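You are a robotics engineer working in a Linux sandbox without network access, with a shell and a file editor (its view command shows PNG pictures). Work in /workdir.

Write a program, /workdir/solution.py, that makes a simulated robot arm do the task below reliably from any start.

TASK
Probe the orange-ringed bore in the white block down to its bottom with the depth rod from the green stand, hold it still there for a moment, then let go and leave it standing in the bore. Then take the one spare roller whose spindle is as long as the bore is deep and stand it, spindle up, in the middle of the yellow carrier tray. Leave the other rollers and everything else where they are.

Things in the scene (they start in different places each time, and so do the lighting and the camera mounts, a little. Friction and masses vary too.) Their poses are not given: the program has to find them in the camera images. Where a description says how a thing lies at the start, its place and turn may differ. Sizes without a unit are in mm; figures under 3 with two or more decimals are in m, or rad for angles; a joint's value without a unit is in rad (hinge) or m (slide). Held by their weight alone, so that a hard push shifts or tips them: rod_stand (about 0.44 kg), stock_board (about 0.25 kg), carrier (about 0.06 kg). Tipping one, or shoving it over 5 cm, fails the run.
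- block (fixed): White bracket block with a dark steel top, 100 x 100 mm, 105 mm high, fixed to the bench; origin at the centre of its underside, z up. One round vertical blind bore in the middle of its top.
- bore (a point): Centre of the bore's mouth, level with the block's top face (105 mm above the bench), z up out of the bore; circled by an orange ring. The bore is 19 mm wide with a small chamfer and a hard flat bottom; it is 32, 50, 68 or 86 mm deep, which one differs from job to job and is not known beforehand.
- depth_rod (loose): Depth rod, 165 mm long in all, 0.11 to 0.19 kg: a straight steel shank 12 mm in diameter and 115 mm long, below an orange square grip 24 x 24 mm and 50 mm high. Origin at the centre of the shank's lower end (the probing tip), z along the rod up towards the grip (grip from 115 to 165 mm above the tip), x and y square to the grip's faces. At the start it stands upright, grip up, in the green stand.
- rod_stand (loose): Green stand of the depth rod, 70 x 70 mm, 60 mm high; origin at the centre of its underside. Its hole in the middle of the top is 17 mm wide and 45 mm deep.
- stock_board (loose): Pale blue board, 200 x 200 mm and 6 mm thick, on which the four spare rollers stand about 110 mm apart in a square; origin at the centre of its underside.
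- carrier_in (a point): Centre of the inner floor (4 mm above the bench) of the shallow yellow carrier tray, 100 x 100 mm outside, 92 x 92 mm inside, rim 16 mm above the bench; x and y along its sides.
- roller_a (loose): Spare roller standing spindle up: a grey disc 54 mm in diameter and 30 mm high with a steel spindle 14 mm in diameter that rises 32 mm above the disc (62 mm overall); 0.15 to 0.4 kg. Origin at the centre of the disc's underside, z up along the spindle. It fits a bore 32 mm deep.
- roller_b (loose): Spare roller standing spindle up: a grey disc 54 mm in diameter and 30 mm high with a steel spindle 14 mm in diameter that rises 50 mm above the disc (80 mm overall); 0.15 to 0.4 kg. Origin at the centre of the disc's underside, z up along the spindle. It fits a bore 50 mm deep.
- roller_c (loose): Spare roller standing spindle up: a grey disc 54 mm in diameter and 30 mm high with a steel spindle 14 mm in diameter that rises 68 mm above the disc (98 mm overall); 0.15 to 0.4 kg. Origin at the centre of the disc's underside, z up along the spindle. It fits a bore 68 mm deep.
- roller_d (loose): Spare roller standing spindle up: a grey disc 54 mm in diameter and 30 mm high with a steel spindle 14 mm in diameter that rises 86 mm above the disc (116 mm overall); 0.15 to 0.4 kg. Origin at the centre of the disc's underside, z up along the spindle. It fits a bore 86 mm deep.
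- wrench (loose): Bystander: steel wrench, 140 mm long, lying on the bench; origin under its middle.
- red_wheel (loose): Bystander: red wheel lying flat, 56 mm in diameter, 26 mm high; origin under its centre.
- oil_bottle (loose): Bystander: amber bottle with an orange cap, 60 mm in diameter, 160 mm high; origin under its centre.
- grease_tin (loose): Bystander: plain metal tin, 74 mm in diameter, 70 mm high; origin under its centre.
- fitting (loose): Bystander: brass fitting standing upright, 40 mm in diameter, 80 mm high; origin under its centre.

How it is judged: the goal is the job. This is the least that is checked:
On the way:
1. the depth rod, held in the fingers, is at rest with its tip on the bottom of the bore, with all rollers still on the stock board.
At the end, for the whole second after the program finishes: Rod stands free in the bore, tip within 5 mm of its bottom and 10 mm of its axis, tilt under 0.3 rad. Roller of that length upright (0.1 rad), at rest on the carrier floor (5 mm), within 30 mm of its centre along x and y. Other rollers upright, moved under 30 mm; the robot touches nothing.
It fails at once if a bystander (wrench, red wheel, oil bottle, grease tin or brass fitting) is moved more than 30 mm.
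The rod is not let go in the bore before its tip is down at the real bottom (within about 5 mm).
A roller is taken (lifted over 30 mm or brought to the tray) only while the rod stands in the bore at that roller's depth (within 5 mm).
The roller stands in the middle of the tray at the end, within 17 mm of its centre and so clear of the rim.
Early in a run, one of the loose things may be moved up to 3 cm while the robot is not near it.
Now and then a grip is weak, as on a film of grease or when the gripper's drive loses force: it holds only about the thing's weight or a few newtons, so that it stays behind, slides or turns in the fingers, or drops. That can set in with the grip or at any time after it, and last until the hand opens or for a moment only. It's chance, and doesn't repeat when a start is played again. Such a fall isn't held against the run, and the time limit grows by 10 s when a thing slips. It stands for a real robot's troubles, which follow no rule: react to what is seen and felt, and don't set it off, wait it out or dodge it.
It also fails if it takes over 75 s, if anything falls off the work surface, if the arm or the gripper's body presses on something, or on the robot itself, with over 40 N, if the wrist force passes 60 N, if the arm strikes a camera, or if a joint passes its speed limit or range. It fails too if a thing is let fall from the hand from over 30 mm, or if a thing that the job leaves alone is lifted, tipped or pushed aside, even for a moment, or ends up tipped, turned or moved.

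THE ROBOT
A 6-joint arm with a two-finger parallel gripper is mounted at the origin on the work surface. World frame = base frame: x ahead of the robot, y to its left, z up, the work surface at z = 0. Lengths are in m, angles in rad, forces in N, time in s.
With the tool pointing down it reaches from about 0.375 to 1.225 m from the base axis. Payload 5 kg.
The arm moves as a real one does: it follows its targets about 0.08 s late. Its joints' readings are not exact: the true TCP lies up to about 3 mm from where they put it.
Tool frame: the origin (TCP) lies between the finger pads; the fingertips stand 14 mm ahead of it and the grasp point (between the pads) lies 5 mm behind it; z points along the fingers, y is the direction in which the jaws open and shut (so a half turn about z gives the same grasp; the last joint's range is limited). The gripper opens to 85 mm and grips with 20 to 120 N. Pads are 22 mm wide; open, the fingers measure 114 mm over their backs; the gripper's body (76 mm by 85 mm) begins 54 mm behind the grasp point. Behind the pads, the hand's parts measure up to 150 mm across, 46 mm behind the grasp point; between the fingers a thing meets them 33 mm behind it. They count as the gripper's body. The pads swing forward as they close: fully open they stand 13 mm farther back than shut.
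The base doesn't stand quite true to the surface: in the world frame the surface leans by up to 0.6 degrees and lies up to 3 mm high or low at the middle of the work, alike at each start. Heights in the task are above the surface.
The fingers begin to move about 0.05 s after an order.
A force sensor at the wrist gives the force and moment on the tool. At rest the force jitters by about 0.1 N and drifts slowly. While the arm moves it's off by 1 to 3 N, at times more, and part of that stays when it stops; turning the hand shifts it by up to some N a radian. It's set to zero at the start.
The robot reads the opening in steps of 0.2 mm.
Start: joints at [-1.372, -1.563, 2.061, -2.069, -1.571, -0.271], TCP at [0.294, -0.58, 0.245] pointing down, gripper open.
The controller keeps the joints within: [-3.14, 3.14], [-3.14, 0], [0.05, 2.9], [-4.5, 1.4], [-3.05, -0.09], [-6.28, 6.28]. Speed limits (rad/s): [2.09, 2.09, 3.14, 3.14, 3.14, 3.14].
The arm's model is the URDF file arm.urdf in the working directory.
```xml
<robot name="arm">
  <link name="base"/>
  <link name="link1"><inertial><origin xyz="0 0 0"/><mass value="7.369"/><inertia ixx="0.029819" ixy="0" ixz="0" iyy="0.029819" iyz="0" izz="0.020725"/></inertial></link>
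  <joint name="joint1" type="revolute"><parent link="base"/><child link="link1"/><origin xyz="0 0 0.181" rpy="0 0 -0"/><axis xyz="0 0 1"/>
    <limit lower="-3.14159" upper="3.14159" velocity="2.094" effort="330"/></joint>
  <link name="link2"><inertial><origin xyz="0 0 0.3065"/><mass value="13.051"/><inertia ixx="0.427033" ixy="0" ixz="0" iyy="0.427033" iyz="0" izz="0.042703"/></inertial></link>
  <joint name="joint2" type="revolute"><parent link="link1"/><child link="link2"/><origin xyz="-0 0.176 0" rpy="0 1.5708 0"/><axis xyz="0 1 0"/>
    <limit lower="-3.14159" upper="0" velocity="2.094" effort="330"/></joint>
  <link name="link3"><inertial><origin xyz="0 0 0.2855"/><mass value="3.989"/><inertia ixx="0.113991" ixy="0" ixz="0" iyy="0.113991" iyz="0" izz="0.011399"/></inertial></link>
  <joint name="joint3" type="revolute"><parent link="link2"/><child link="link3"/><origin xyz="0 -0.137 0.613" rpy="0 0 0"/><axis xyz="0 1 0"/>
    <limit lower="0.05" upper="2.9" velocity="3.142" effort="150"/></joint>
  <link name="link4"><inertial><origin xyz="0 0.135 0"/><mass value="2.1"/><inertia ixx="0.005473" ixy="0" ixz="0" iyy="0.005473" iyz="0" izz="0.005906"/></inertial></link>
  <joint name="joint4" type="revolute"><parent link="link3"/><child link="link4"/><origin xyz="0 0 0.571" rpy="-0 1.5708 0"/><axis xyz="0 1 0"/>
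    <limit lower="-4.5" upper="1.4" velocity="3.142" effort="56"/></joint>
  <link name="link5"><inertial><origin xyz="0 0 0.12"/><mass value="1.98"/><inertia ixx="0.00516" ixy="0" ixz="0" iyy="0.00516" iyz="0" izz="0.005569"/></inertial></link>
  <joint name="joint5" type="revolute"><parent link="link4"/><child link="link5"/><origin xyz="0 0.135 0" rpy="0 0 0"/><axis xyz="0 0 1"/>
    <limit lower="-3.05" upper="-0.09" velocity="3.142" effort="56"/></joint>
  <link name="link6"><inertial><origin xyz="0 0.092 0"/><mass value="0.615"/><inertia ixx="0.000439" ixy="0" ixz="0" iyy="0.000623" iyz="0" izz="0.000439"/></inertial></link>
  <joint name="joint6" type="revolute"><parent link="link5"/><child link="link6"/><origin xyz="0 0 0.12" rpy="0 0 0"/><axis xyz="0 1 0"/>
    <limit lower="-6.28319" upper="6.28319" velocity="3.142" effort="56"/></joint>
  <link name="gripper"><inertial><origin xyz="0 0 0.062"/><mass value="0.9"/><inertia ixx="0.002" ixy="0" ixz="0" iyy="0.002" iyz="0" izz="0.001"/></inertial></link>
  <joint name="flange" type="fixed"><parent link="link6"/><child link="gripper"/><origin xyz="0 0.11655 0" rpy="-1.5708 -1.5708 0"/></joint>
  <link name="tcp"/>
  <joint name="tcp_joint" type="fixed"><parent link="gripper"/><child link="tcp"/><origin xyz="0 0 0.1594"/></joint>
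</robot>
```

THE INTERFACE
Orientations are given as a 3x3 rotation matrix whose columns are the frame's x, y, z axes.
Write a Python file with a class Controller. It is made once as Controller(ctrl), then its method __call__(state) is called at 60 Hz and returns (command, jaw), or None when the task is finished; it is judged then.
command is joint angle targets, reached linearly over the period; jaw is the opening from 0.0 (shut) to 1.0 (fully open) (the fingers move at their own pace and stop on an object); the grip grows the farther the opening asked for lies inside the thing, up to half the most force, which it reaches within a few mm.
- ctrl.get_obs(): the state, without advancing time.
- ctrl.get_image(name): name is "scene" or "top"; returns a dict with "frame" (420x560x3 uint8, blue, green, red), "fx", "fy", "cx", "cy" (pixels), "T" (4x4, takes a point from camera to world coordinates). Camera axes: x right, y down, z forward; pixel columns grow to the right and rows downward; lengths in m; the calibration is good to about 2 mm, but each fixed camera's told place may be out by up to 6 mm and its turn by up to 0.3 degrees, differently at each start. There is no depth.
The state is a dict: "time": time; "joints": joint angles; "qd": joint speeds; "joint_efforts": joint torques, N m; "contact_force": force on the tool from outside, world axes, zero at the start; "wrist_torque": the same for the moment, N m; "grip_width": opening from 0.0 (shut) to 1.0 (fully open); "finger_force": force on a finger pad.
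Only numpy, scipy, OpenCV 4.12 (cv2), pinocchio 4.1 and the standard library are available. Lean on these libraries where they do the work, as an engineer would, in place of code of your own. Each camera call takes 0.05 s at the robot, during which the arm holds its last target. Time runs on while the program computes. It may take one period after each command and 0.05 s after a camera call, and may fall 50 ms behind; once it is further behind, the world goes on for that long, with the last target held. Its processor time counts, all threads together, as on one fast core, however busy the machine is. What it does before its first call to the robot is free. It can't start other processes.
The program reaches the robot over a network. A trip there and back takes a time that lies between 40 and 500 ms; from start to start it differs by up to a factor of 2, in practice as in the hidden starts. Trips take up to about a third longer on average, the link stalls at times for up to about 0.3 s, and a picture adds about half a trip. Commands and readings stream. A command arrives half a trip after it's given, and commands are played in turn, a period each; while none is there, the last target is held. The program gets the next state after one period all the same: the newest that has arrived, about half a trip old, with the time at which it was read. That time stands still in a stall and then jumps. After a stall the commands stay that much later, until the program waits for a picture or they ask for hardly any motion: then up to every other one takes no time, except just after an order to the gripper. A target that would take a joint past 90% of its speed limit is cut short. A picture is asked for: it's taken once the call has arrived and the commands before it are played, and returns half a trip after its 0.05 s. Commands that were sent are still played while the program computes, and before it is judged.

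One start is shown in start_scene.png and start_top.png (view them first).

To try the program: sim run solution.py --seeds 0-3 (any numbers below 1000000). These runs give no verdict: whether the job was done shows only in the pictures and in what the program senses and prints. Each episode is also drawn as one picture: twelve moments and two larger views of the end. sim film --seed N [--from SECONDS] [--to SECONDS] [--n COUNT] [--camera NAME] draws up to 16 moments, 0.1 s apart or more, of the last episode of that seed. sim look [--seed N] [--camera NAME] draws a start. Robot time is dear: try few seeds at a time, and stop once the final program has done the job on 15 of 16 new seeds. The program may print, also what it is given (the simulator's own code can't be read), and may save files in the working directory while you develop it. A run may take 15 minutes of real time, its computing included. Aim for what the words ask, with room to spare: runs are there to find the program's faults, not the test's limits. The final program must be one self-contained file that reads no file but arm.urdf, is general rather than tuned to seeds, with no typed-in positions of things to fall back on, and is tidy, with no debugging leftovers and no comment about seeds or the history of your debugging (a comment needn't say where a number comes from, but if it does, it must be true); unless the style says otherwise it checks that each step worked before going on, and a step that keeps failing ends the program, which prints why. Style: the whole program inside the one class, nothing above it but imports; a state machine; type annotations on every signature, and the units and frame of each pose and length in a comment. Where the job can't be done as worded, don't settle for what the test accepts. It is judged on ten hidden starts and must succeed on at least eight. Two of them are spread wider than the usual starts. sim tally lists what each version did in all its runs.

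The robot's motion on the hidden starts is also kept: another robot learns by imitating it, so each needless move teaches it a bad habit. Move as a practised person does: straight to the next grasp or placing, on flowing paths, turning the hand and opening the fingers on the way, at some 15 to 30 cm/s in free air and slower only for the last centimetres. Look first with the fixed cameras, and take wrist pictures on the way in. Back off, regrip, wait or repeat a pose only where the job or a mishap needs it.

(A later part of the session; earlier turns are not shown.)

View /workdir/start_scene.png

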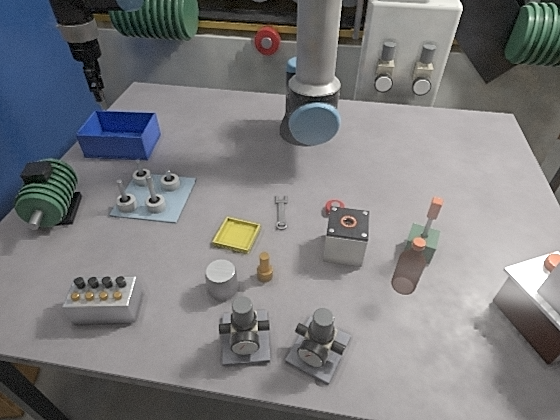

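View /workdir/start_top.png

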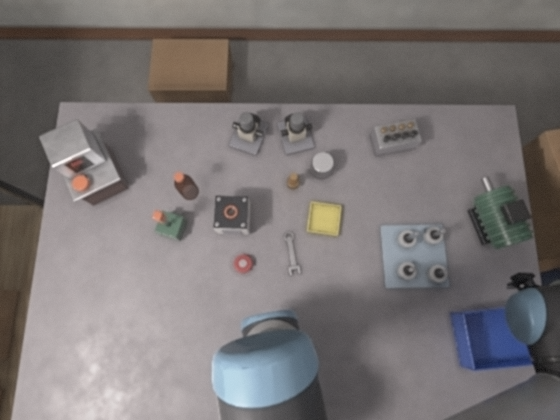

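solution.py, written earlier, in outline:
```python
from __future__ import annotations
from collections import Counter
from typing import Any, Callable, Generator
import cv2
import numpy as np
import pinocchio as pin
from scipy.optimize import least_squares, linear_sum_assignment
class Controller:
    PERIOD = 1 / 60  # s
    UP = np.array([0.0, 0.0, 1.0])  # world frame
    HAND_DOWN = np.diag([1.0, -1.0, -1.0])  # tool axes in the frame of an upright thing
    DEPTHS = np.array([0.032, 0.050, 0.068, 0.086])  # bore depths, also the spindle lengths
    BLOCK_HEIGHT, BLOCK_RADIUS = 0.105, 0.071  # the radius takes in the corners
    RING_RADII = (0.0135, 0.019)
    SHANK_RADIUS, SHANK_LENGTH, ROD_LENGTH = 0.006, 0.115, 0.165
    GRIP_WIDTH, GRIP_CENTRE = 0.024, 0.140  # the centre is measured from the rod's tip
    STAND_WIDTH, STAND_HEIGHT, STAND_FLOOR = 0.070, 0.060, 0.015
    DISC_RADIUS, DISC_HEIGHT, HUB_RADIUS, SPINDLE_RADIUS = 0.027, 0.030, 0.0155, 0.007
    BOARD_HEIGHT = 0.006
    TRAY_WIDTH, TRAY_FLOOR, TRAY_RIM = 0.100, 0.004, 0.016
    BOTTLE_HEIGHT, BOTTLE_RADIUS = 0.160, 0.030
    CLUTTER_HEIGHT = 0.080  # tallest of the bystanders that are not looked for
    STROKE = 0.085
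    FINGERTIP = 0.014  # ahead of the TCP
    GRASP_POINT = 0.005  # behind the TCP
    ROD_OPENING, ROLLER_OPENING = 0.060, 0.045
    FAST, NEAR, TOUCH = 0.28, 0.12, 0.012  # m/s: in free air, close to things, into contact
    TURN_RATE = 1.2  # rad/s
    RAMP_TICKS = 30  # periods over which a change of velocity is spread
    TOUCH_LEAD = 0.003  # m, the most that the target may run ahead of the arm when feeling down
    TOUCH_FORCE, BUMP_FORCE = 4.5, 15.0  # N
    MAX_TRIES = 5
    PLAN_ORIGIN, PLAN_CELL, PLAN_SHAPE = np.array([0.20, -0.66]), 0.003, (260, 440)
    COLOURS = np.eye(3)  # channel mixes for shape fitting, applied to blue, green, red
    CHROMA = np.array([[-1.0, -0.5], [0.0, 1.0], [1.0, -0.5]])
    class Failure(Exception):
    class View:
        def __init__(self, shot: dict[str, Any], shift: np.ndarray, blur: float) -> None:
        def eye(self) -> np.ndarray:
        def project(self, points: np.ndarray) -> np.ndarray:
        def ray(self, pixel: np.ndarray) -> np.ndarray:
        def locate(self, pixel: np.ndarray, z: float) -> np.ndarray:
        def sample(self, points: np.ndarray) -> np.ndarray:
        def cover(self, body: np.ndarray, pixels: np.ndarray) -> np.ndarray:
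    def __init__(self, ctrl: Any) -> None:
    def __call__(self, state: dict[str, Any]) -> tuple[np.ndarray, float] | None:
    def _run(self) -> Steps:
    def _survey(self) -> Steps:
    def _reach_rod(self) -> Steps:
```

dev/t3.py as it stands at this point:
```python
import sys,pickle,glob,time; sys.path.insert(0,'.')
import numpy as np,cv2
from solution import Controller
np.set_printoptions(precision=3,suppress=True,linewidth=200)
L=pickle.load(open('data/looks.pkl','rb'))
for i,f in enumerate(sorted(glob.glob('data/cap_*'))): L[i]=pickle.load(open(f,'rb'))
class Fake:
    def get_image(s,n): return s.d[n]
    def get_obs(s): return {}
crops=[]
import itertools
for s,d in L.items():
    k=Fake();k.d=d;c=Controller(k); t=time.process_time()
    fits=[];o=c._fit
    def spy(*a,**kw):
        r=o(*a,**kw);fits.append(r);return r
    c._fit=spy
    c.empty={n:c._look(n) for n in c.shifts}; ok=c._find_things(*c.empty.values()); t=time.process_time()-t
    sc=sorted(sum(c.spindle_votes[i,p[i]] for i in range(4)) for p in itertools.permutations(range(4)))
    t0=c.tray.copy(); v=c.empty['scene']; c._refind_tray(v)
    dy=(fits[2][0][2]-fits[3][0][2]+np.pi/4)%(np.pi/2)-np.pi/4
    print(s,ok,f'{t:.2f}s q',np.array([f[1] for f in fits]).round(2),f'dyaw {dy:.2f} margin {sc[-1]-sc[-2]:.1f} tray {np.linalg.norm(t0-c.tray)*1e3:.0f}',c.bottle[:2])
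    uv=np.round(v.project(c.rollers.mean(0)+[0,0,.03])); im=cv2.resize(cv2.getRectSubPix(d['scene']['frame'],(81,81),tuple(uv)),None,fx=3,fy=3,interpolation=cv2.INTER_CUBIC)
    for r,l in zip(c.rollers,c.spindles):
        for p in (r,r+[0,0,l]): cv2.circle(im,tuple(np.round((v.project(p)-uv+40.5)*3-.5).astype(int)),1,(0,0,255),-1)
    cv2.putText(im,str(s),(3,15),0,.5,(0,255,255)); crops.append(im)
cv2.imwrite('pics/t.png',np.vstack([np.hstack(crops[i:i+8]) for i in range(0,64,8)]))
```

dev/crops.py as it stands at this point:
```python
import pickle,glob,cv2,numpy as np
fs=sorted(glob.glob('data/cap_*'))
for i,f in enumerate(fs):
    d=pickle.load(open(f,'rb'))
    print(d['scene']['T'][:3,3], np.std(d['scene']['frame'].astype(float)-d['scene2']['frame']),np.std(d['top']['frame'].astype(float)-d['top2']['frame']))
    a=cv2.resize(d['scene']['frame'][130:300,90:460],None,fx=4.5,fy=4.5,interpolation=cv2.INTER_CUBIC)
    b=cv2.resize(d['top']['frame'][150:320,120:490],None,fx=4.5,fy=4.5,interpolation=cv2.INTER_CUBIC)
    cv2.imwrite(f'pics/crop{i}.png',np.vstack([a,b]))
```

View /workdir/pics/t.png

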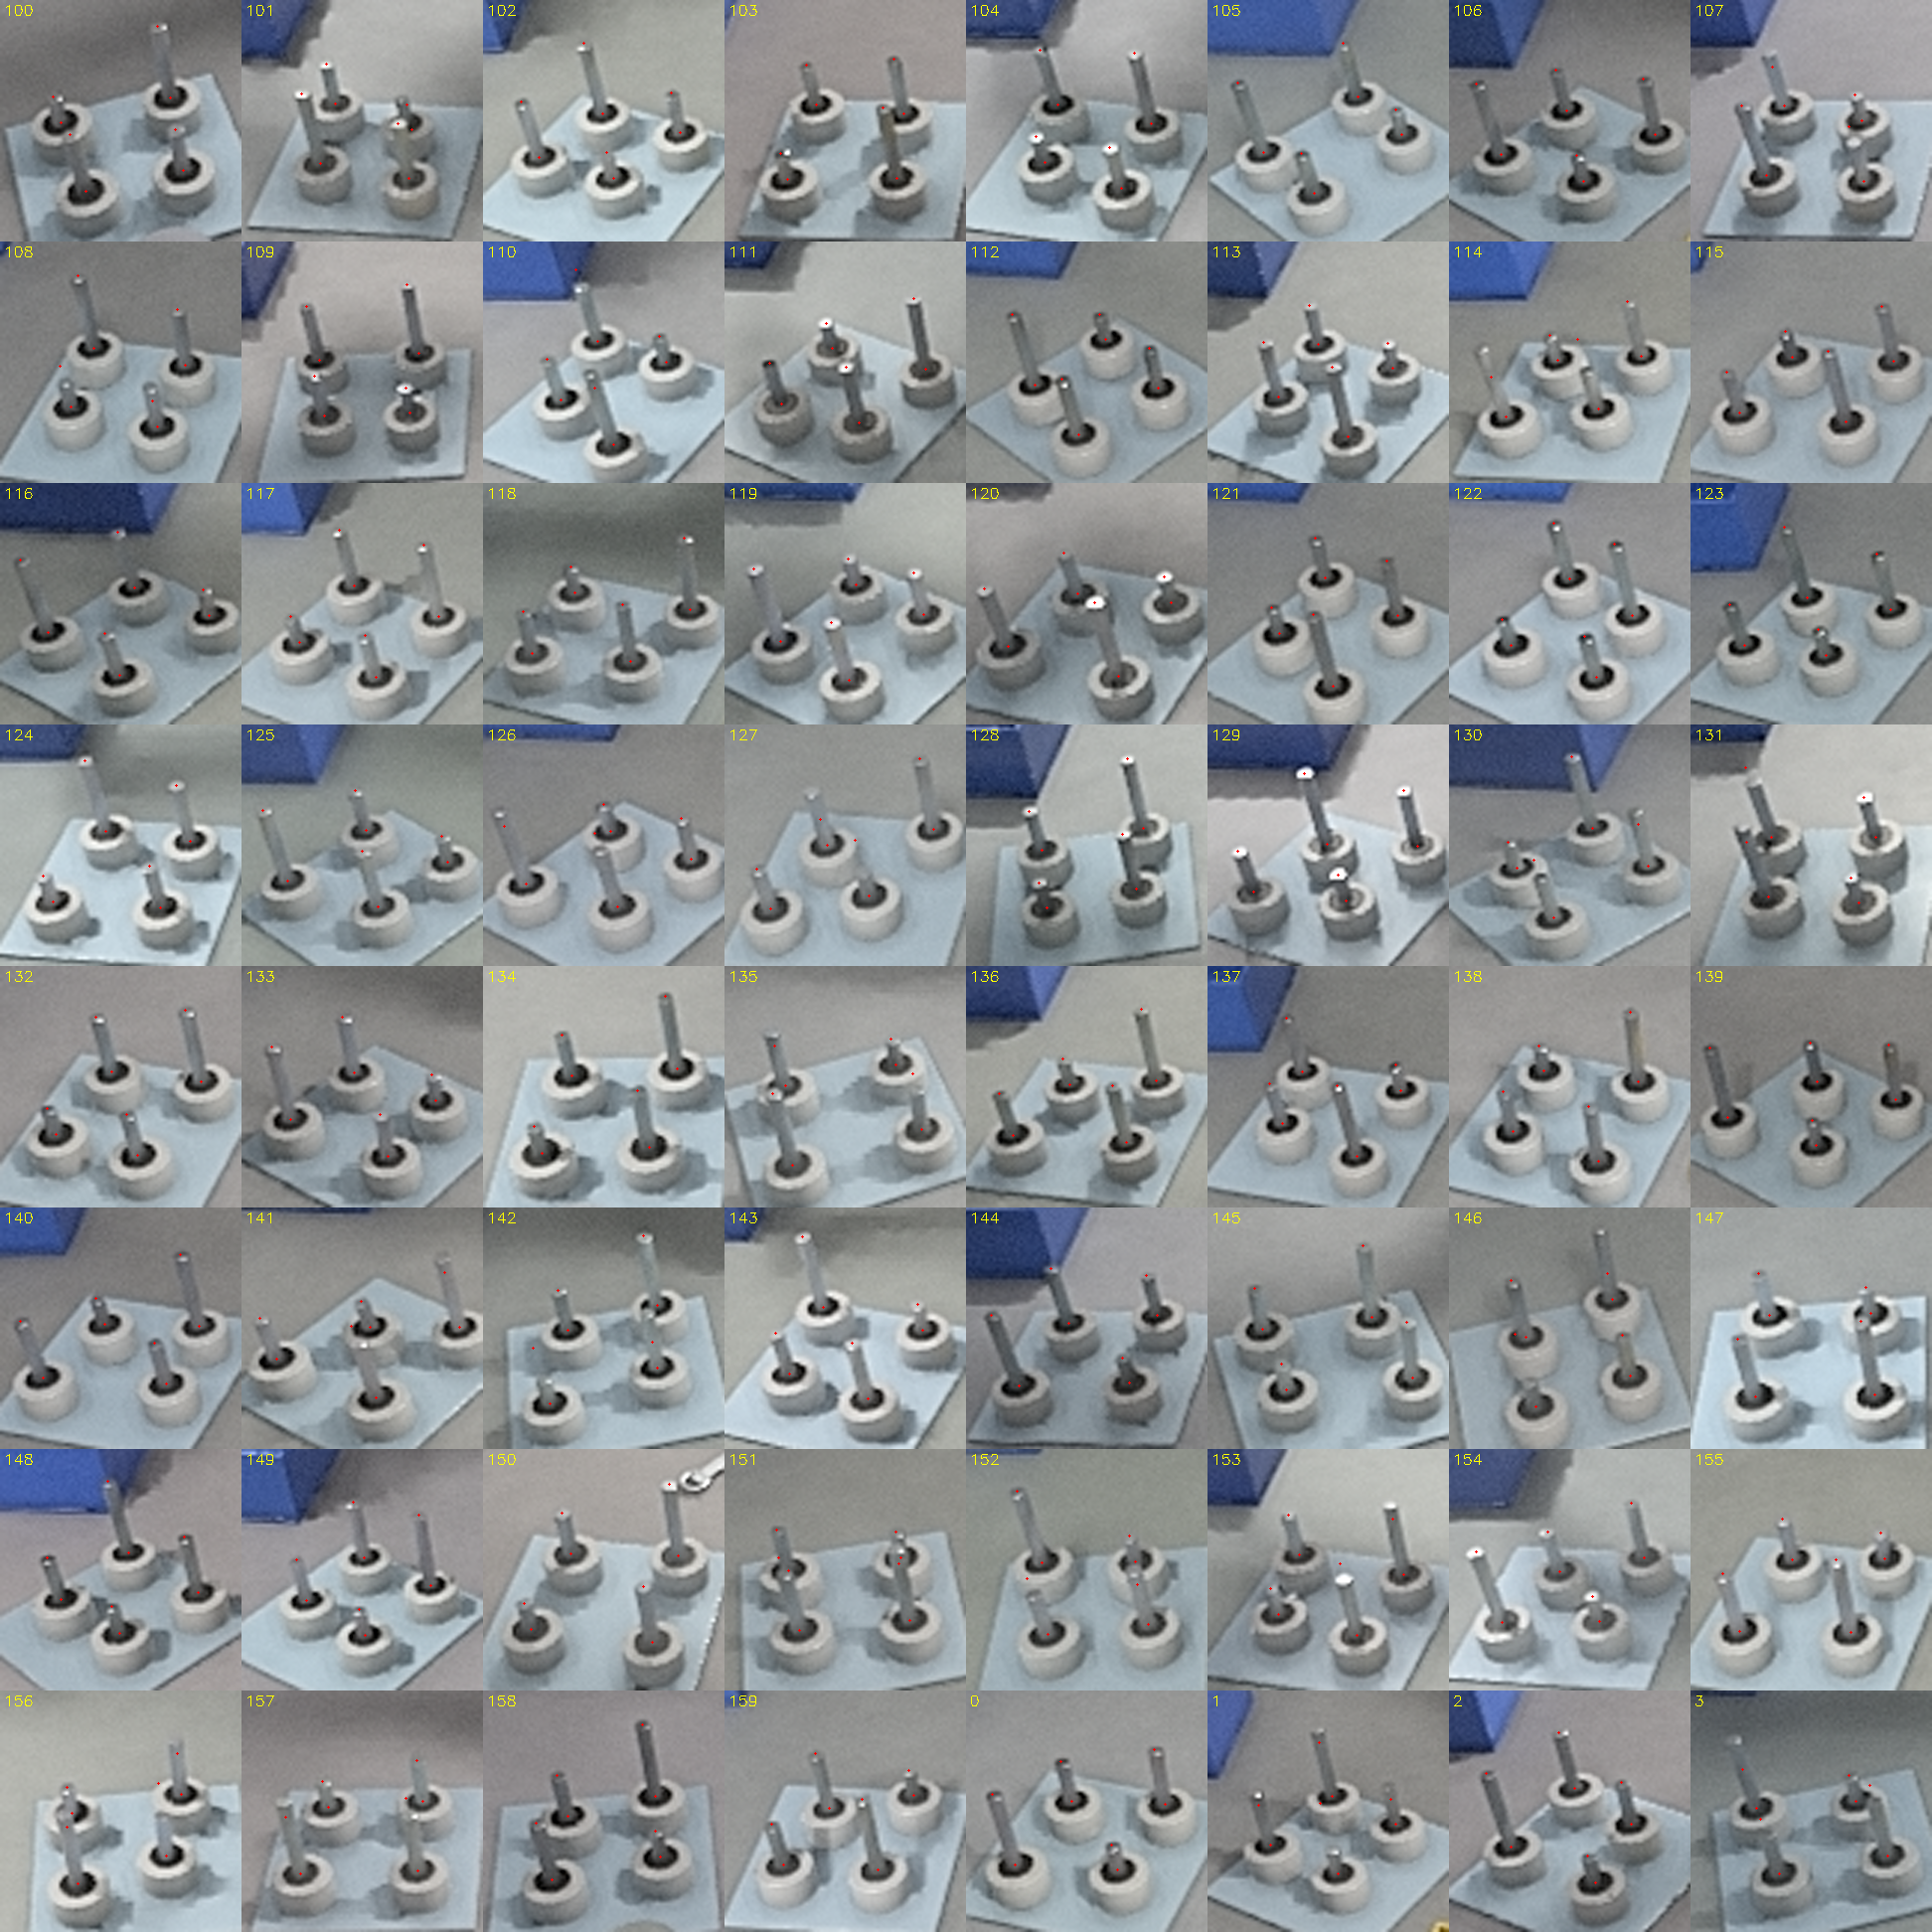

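```bash
cd /workdir; cat > dev/t4.py <<'E'
import sys,pickle,glob,time; sys.path.insert(0,'.')
import numpy as np,cv2
from solution import Controller
L=pickle.load(open('data/looks.pkl','rb'))
for i,f in enumerate(sorted(glob.glob('data/cap_*'))): L[i]=pickle.load(open(f,'rb'))
class Fake:
    def get_image(s,n): return s.d[n]
    def get_obs(s): return {}
S={};tiles=[]
for s,d in L.items():
    k=Fake();k.d=d;c=Controller(k)
    c.empty={n:c._look(n) for n in c.shifts}; c._find_things(*c.empty.values()); v=c.empty['scene']
    R=c.rollers[np.argsort(v.project(c.rollers)[:,0])]; S[s]=(R,c.shifts['scene'].copy(),c.shifts['top'].copy())
    row=[]
    for top in R:
        sight=v.ray(v.project(top)); ac=np.cross(sight,c.UP)/np.hypot(*sight[:2])
        h=np.arange(.105,-.005,-.0005); u=np.arange(-.018,.0181,.0006)
        im=cv2.remap(v.image,v.project(top+h[:,None,None]*c.UP+u[:,None]*ac).astype(np.float32),None,cv2.INTER_CUBIC)
        im=np.clip((im-np.median(im))*260+128,0,255).astype(np.uint8)
        for l in c.DEPTHS: y=int((.105-l)/.0005); im[y,:6]=(0,0,255); im[y,-6:]=(0,0,255)
        row.append(im)
    t=np.hstack(row+[np.zeros((len(h),4,3),np.uint8)]); cv2.putText(t,str(s),(3,215),0,.5,(0,255,255)); tiles.append(t)
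pickle.dump(S,open('data/rollers.pkl','wb'))
for j in range(2): cv2.imwrite(f'pics/s{j}.png',np.vstack([np.hstack(tiles[i:i+8]) for i in range(32*j,32*j+32,8)]))
E
python3 dev/t4.py
```

View /workdir/pics/s0.png

View /workdir/pics/s1.png

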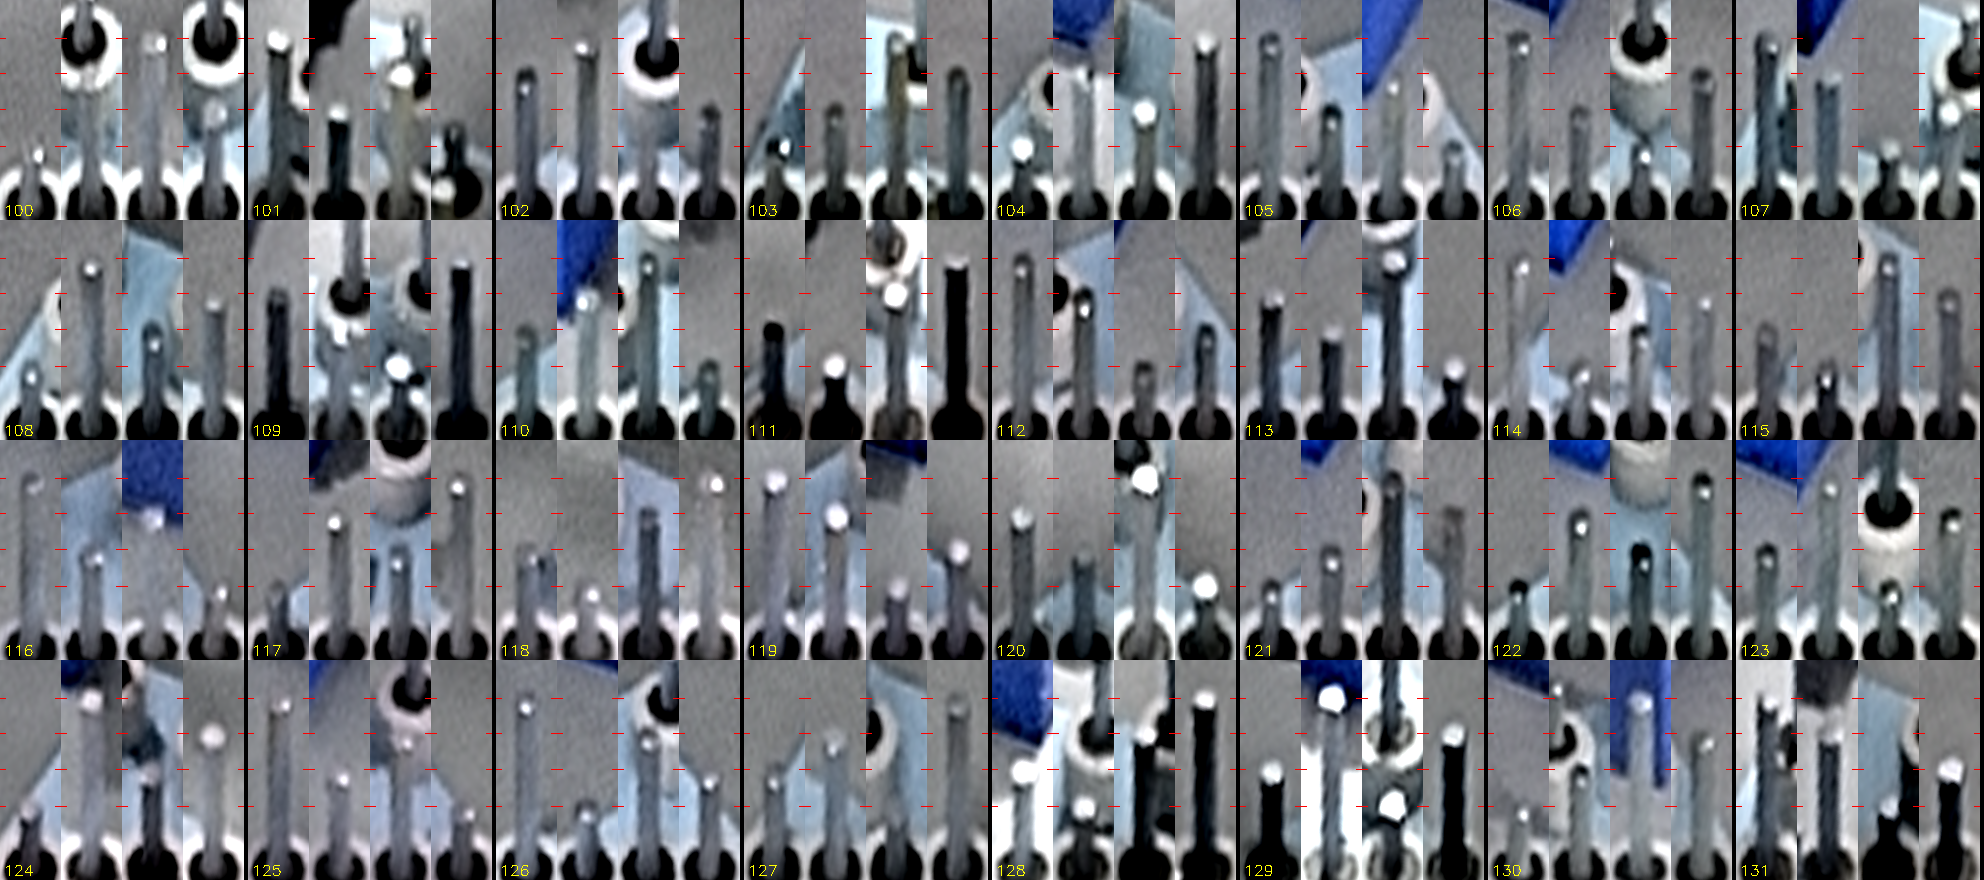

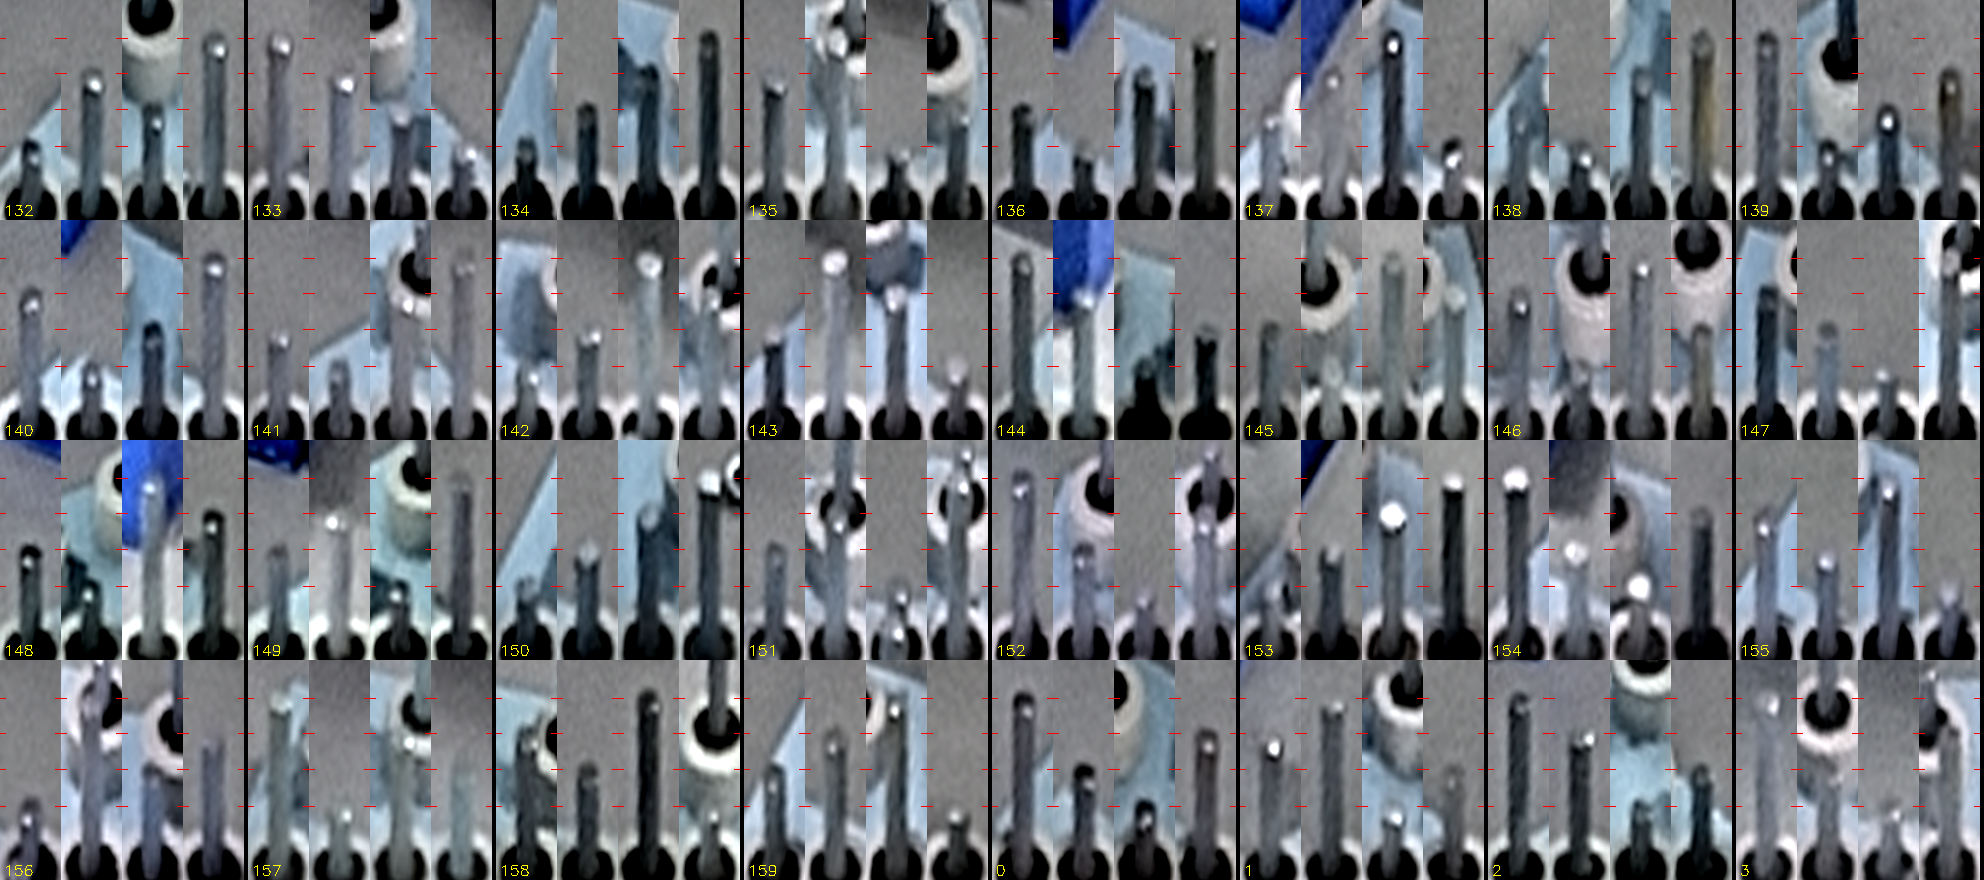

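```bash
cd /workdir; (for s in $(seq 160 223); do for c in scene top; do p=$(sim look --seed $s --camera $c | sed 's/picture: //'); mv $p looks/${c}_$s.png; done; done) >/dev/null 2>&1 &
cat > dev/labels.py <<'E'
s="""0231 3120 2301 0132 0213 3120 3102 3201 0312 2103 1230 1023 3201 2130 3012 1032 3120 0213 1023 3201 2130 0132 0213 1302 0312 3120 3021 1203 1023 1302 0132 3201
0213 3210 0123 2301 1023 1230 1023 3012 2013 1023 0132 1320 3201 1032 2031 2103 1032 1203 0123 1203 3102 0123 3102 2130 0312 3021 2130 1230 3102 2301 3201 3102""".split()
LAB={k:[int(c) for c in x] for k,x in zip([*range(100,160),0,1,2,3],s)}
E
cat > dev/t5.py <<'E'
import sys,pickle,glob,itertools; sys.path[:0]=['.','dev']
import numpy as np,cv2
from solution import Controller as C
from labels import LAB
from scipy.optimize import minimize
np.set_printoptions(precision=2,suppress=True,linewidth=200)
L=pickle.load(open('data/looks.pkl','rb'))
for i,f in enumerate(sorted(glob.glob('data/cap_*'))): L[i]=pickle.load(open(f,'rb'))
S=pickle.load(open('data/rollers.pkl','rb')); UP=C.UP
def feats(v,top,vt):
    sight=v.ray(v.project(top)); ac=np.cross(sight,UP)/np.hypot(*sight[:2])
    h=np.arange(0,.116,.001); u=np.arange(-13,14)*.001
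    st=v.sample(top+h[:,None,None]*UP+u[:,None]*ac); g=st.mean(2)
    spot=(cv2.GaussianBlur(g,(0,0),1.)-cv2.GaussianBlur(g,(0,0),3.,sigmaY=4.))[:,8:19].max(1)
    sm=cv2.blur(st,(3,5)); l,r=sm[:,1],sm[:,-2]; inner=sm[:,8:19]
    dev=np.minimum(np.linalg.norm(inner-l[:,None],axis=2),np.linalg.norm(inner-r[:,None],axis=2)).mean(1)
    side=np.linalg.norm(l-r,axis=1)
    core=cv2.blur(st,(7,3))[:,13]; ref=core[14:24].mean(0); ch=np.linalg.norm(core-ref,axis=1)
    gx=cv2.blur(abs(np.gradient(cv2.blur(g,(1,5)),axis=1)),(3,1)); edge=np.minimum(gx[:,4:9].max(1),gx[:,18:23].max(1))
    gy=abs(np.gradient(cv2.blur(g,(3,1)),axis=0)); cap=gy[:,10:17].mean(1); sg=np.maximum(gy[:,1],gy[:,-2])
    F=[]
    for n in (32,50,68,86):
        lg=lambda x,e:np.log(max(x,0)+e)
        F.append([lg(spot[n-6:n+3].max(),.02), lg(dev[n+10:n+24].mean(),.02), lg(dev[n-10:n+4].mean(),.02),
          lg(ch[20:n-8].max(),.05), lg(ch[n-5:n+12].max(),.05), lg(edge[n-10:n+2].mean(),.004), lg(edge[n+9:n+22].mean(),.004),
          lg(cap[n-7:n+8].max(),.005), lg(sg[n-7:n+8].max(),.005), lg(spot[20:n-9].max(),.02), lg(side[n-10:n+4].mean(),.03), lg(side[n+10:n+24].mean(),.03),
          lg(np.linalg.norm(core[n+9:n+13].mean(0)-core[n-12:n-8].mean(0)),.04), lg(spot[n+8:].max(),.02),lg(np.linalg.norm(core[n-11:n-8].mean(0)-core[n-20:n-15].mean(0)),.04)])
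    return F
names='spot devabove devbelow chbelow chtip edgebelow edgeabove cap sidegrad spotbelow sideb sidea step spotabove uniform'.split()
keys=[k for k in LAB]; X=[]
for s in keys:
    R,sh,st=S[s]; v=C.View(L[s]['scene'],sh,.7); X.append([feats(v,t,None) for t in R])
X=np.array(X); P=np.array(list(itertools.permutations(range(4)))); XP=X[:,np.arange(4),P].sum(2)
Y=np.array([[tuple(p) for p in P].index(tuple(LAB[s])) for s in keys])
def train(A,y,lam=.3):
    def f(w):
        z=A@w; z=z-z.max(1,keepdims=True); p=np.exp(z); Z=p.sum(1); p/=Z[:,None]; i=np.arange(len(y))
        return (np.log(Z)-z[i,y]).sum()+lam*w@w,(p[...,None]*A).sum((0,1))-A[i,y].sum(0)+2*lam*w
    r=minimize(f,np.zeros(A.shape[2]),jac=True); return r.x,r.fun
def margins(A,y,w):
    z=A@w; t=z[np.arange(len(y)),y].copy(); z[np.arange(len(y)),y]=-1e9; return t-z.max(1)
def cv(idx):
    m=np.zeros(len(Y))
    for k in range(8):
        te=np.arange(len(Y))%8==k; w,_=train(XP[~te][...,idx],Y[~te]); m[te]=margins(XP[te][...,idx],Y[te],w)
    return m
if __name__=='__main__':
  sel=[]
  for _ in range(9):
    b=min((j for j in range(X.shape[-1]) if j not in sel),key=lambda j:train(XP[...,sel+[j]],Y)[1]); sel.append(b); m=cv(sel); w,l=train(XP[...,sel],Y)
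    print(names[b],round(l,1),w,np.sort(m)[:6],[keys[i] for i in np.argsort(m)[:4]])
  print(train(XP,Y),np.sort(cv(list(range(X.shape[-1]))))[:6])
E
python3 dev/t5.py; wait
```

```text
spot 7.5 [2.8] [-1.29  0.43  0.52  0.53  0.59  2.81] [145, 3, 156, 102]
edgeabove 4.2 [ 2.25 -1.43] [0.38 0.74 1.07 2.32 2.44 2.53] [3, 156, 145, 127]
cap 2.7 [ 1.39 -1.18  1.28] [0.98 1.06 2.38 2.4  2.44 3.44] [3, 145, 138, 102]
spotbelow 2.2 [ 1.37 -1.02  1.   -0.8 ] [1.21 1.83 2.23 2.27 2.47 3.59] [138, 145, 3, 127]
devabove 2.0 [ 1.35 -0.63  1.02 -0.8  -0.55] [1.2  1.41 2.3  2.34 3.25 3.3 ] [138, 3, 127, 145]
chtip 1.9 [ 1.26 -0.63  0.89 -0.77 -0.59  0.57] [1.54 1.71 2.43 2.63 2.85 3.66] [138, 3, 145, 127]
edgebelow 1.8 [ 1.24 -0.58  0.8  -0.66 -0.57  0.56  0.47] [1.32 1.99 2.23 2.63 2.69 3.78] [138, 3, 127, 145]
step 1.7 [ 1.24 -0.6   0.75 -0.63 -0.61  0.49  0.42  0.27] [1.5  1.88 2.15 2.22 2.69 3.88] [138, 127, 102, 3]
sidegrad 1.7 [ 1.25 -0.54  0.75 -0.62 -0.55  0.45  0.45  0.31 -0.27] [1.41 2.21 2.51 2.58 2.69 3.71] [138, 127, 3, 102]
(array([ 1.22, -0.55,  0.  , -0.03,  0.45,  0.41, -0.53,  0.73, -0.32, -0.53,  0.16, -0.07,  0.29, -0.21, -0.21]), np.float64(1.627688154646546)) [0.32 0.74 2.49 2.73 2.86 3.54]
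```

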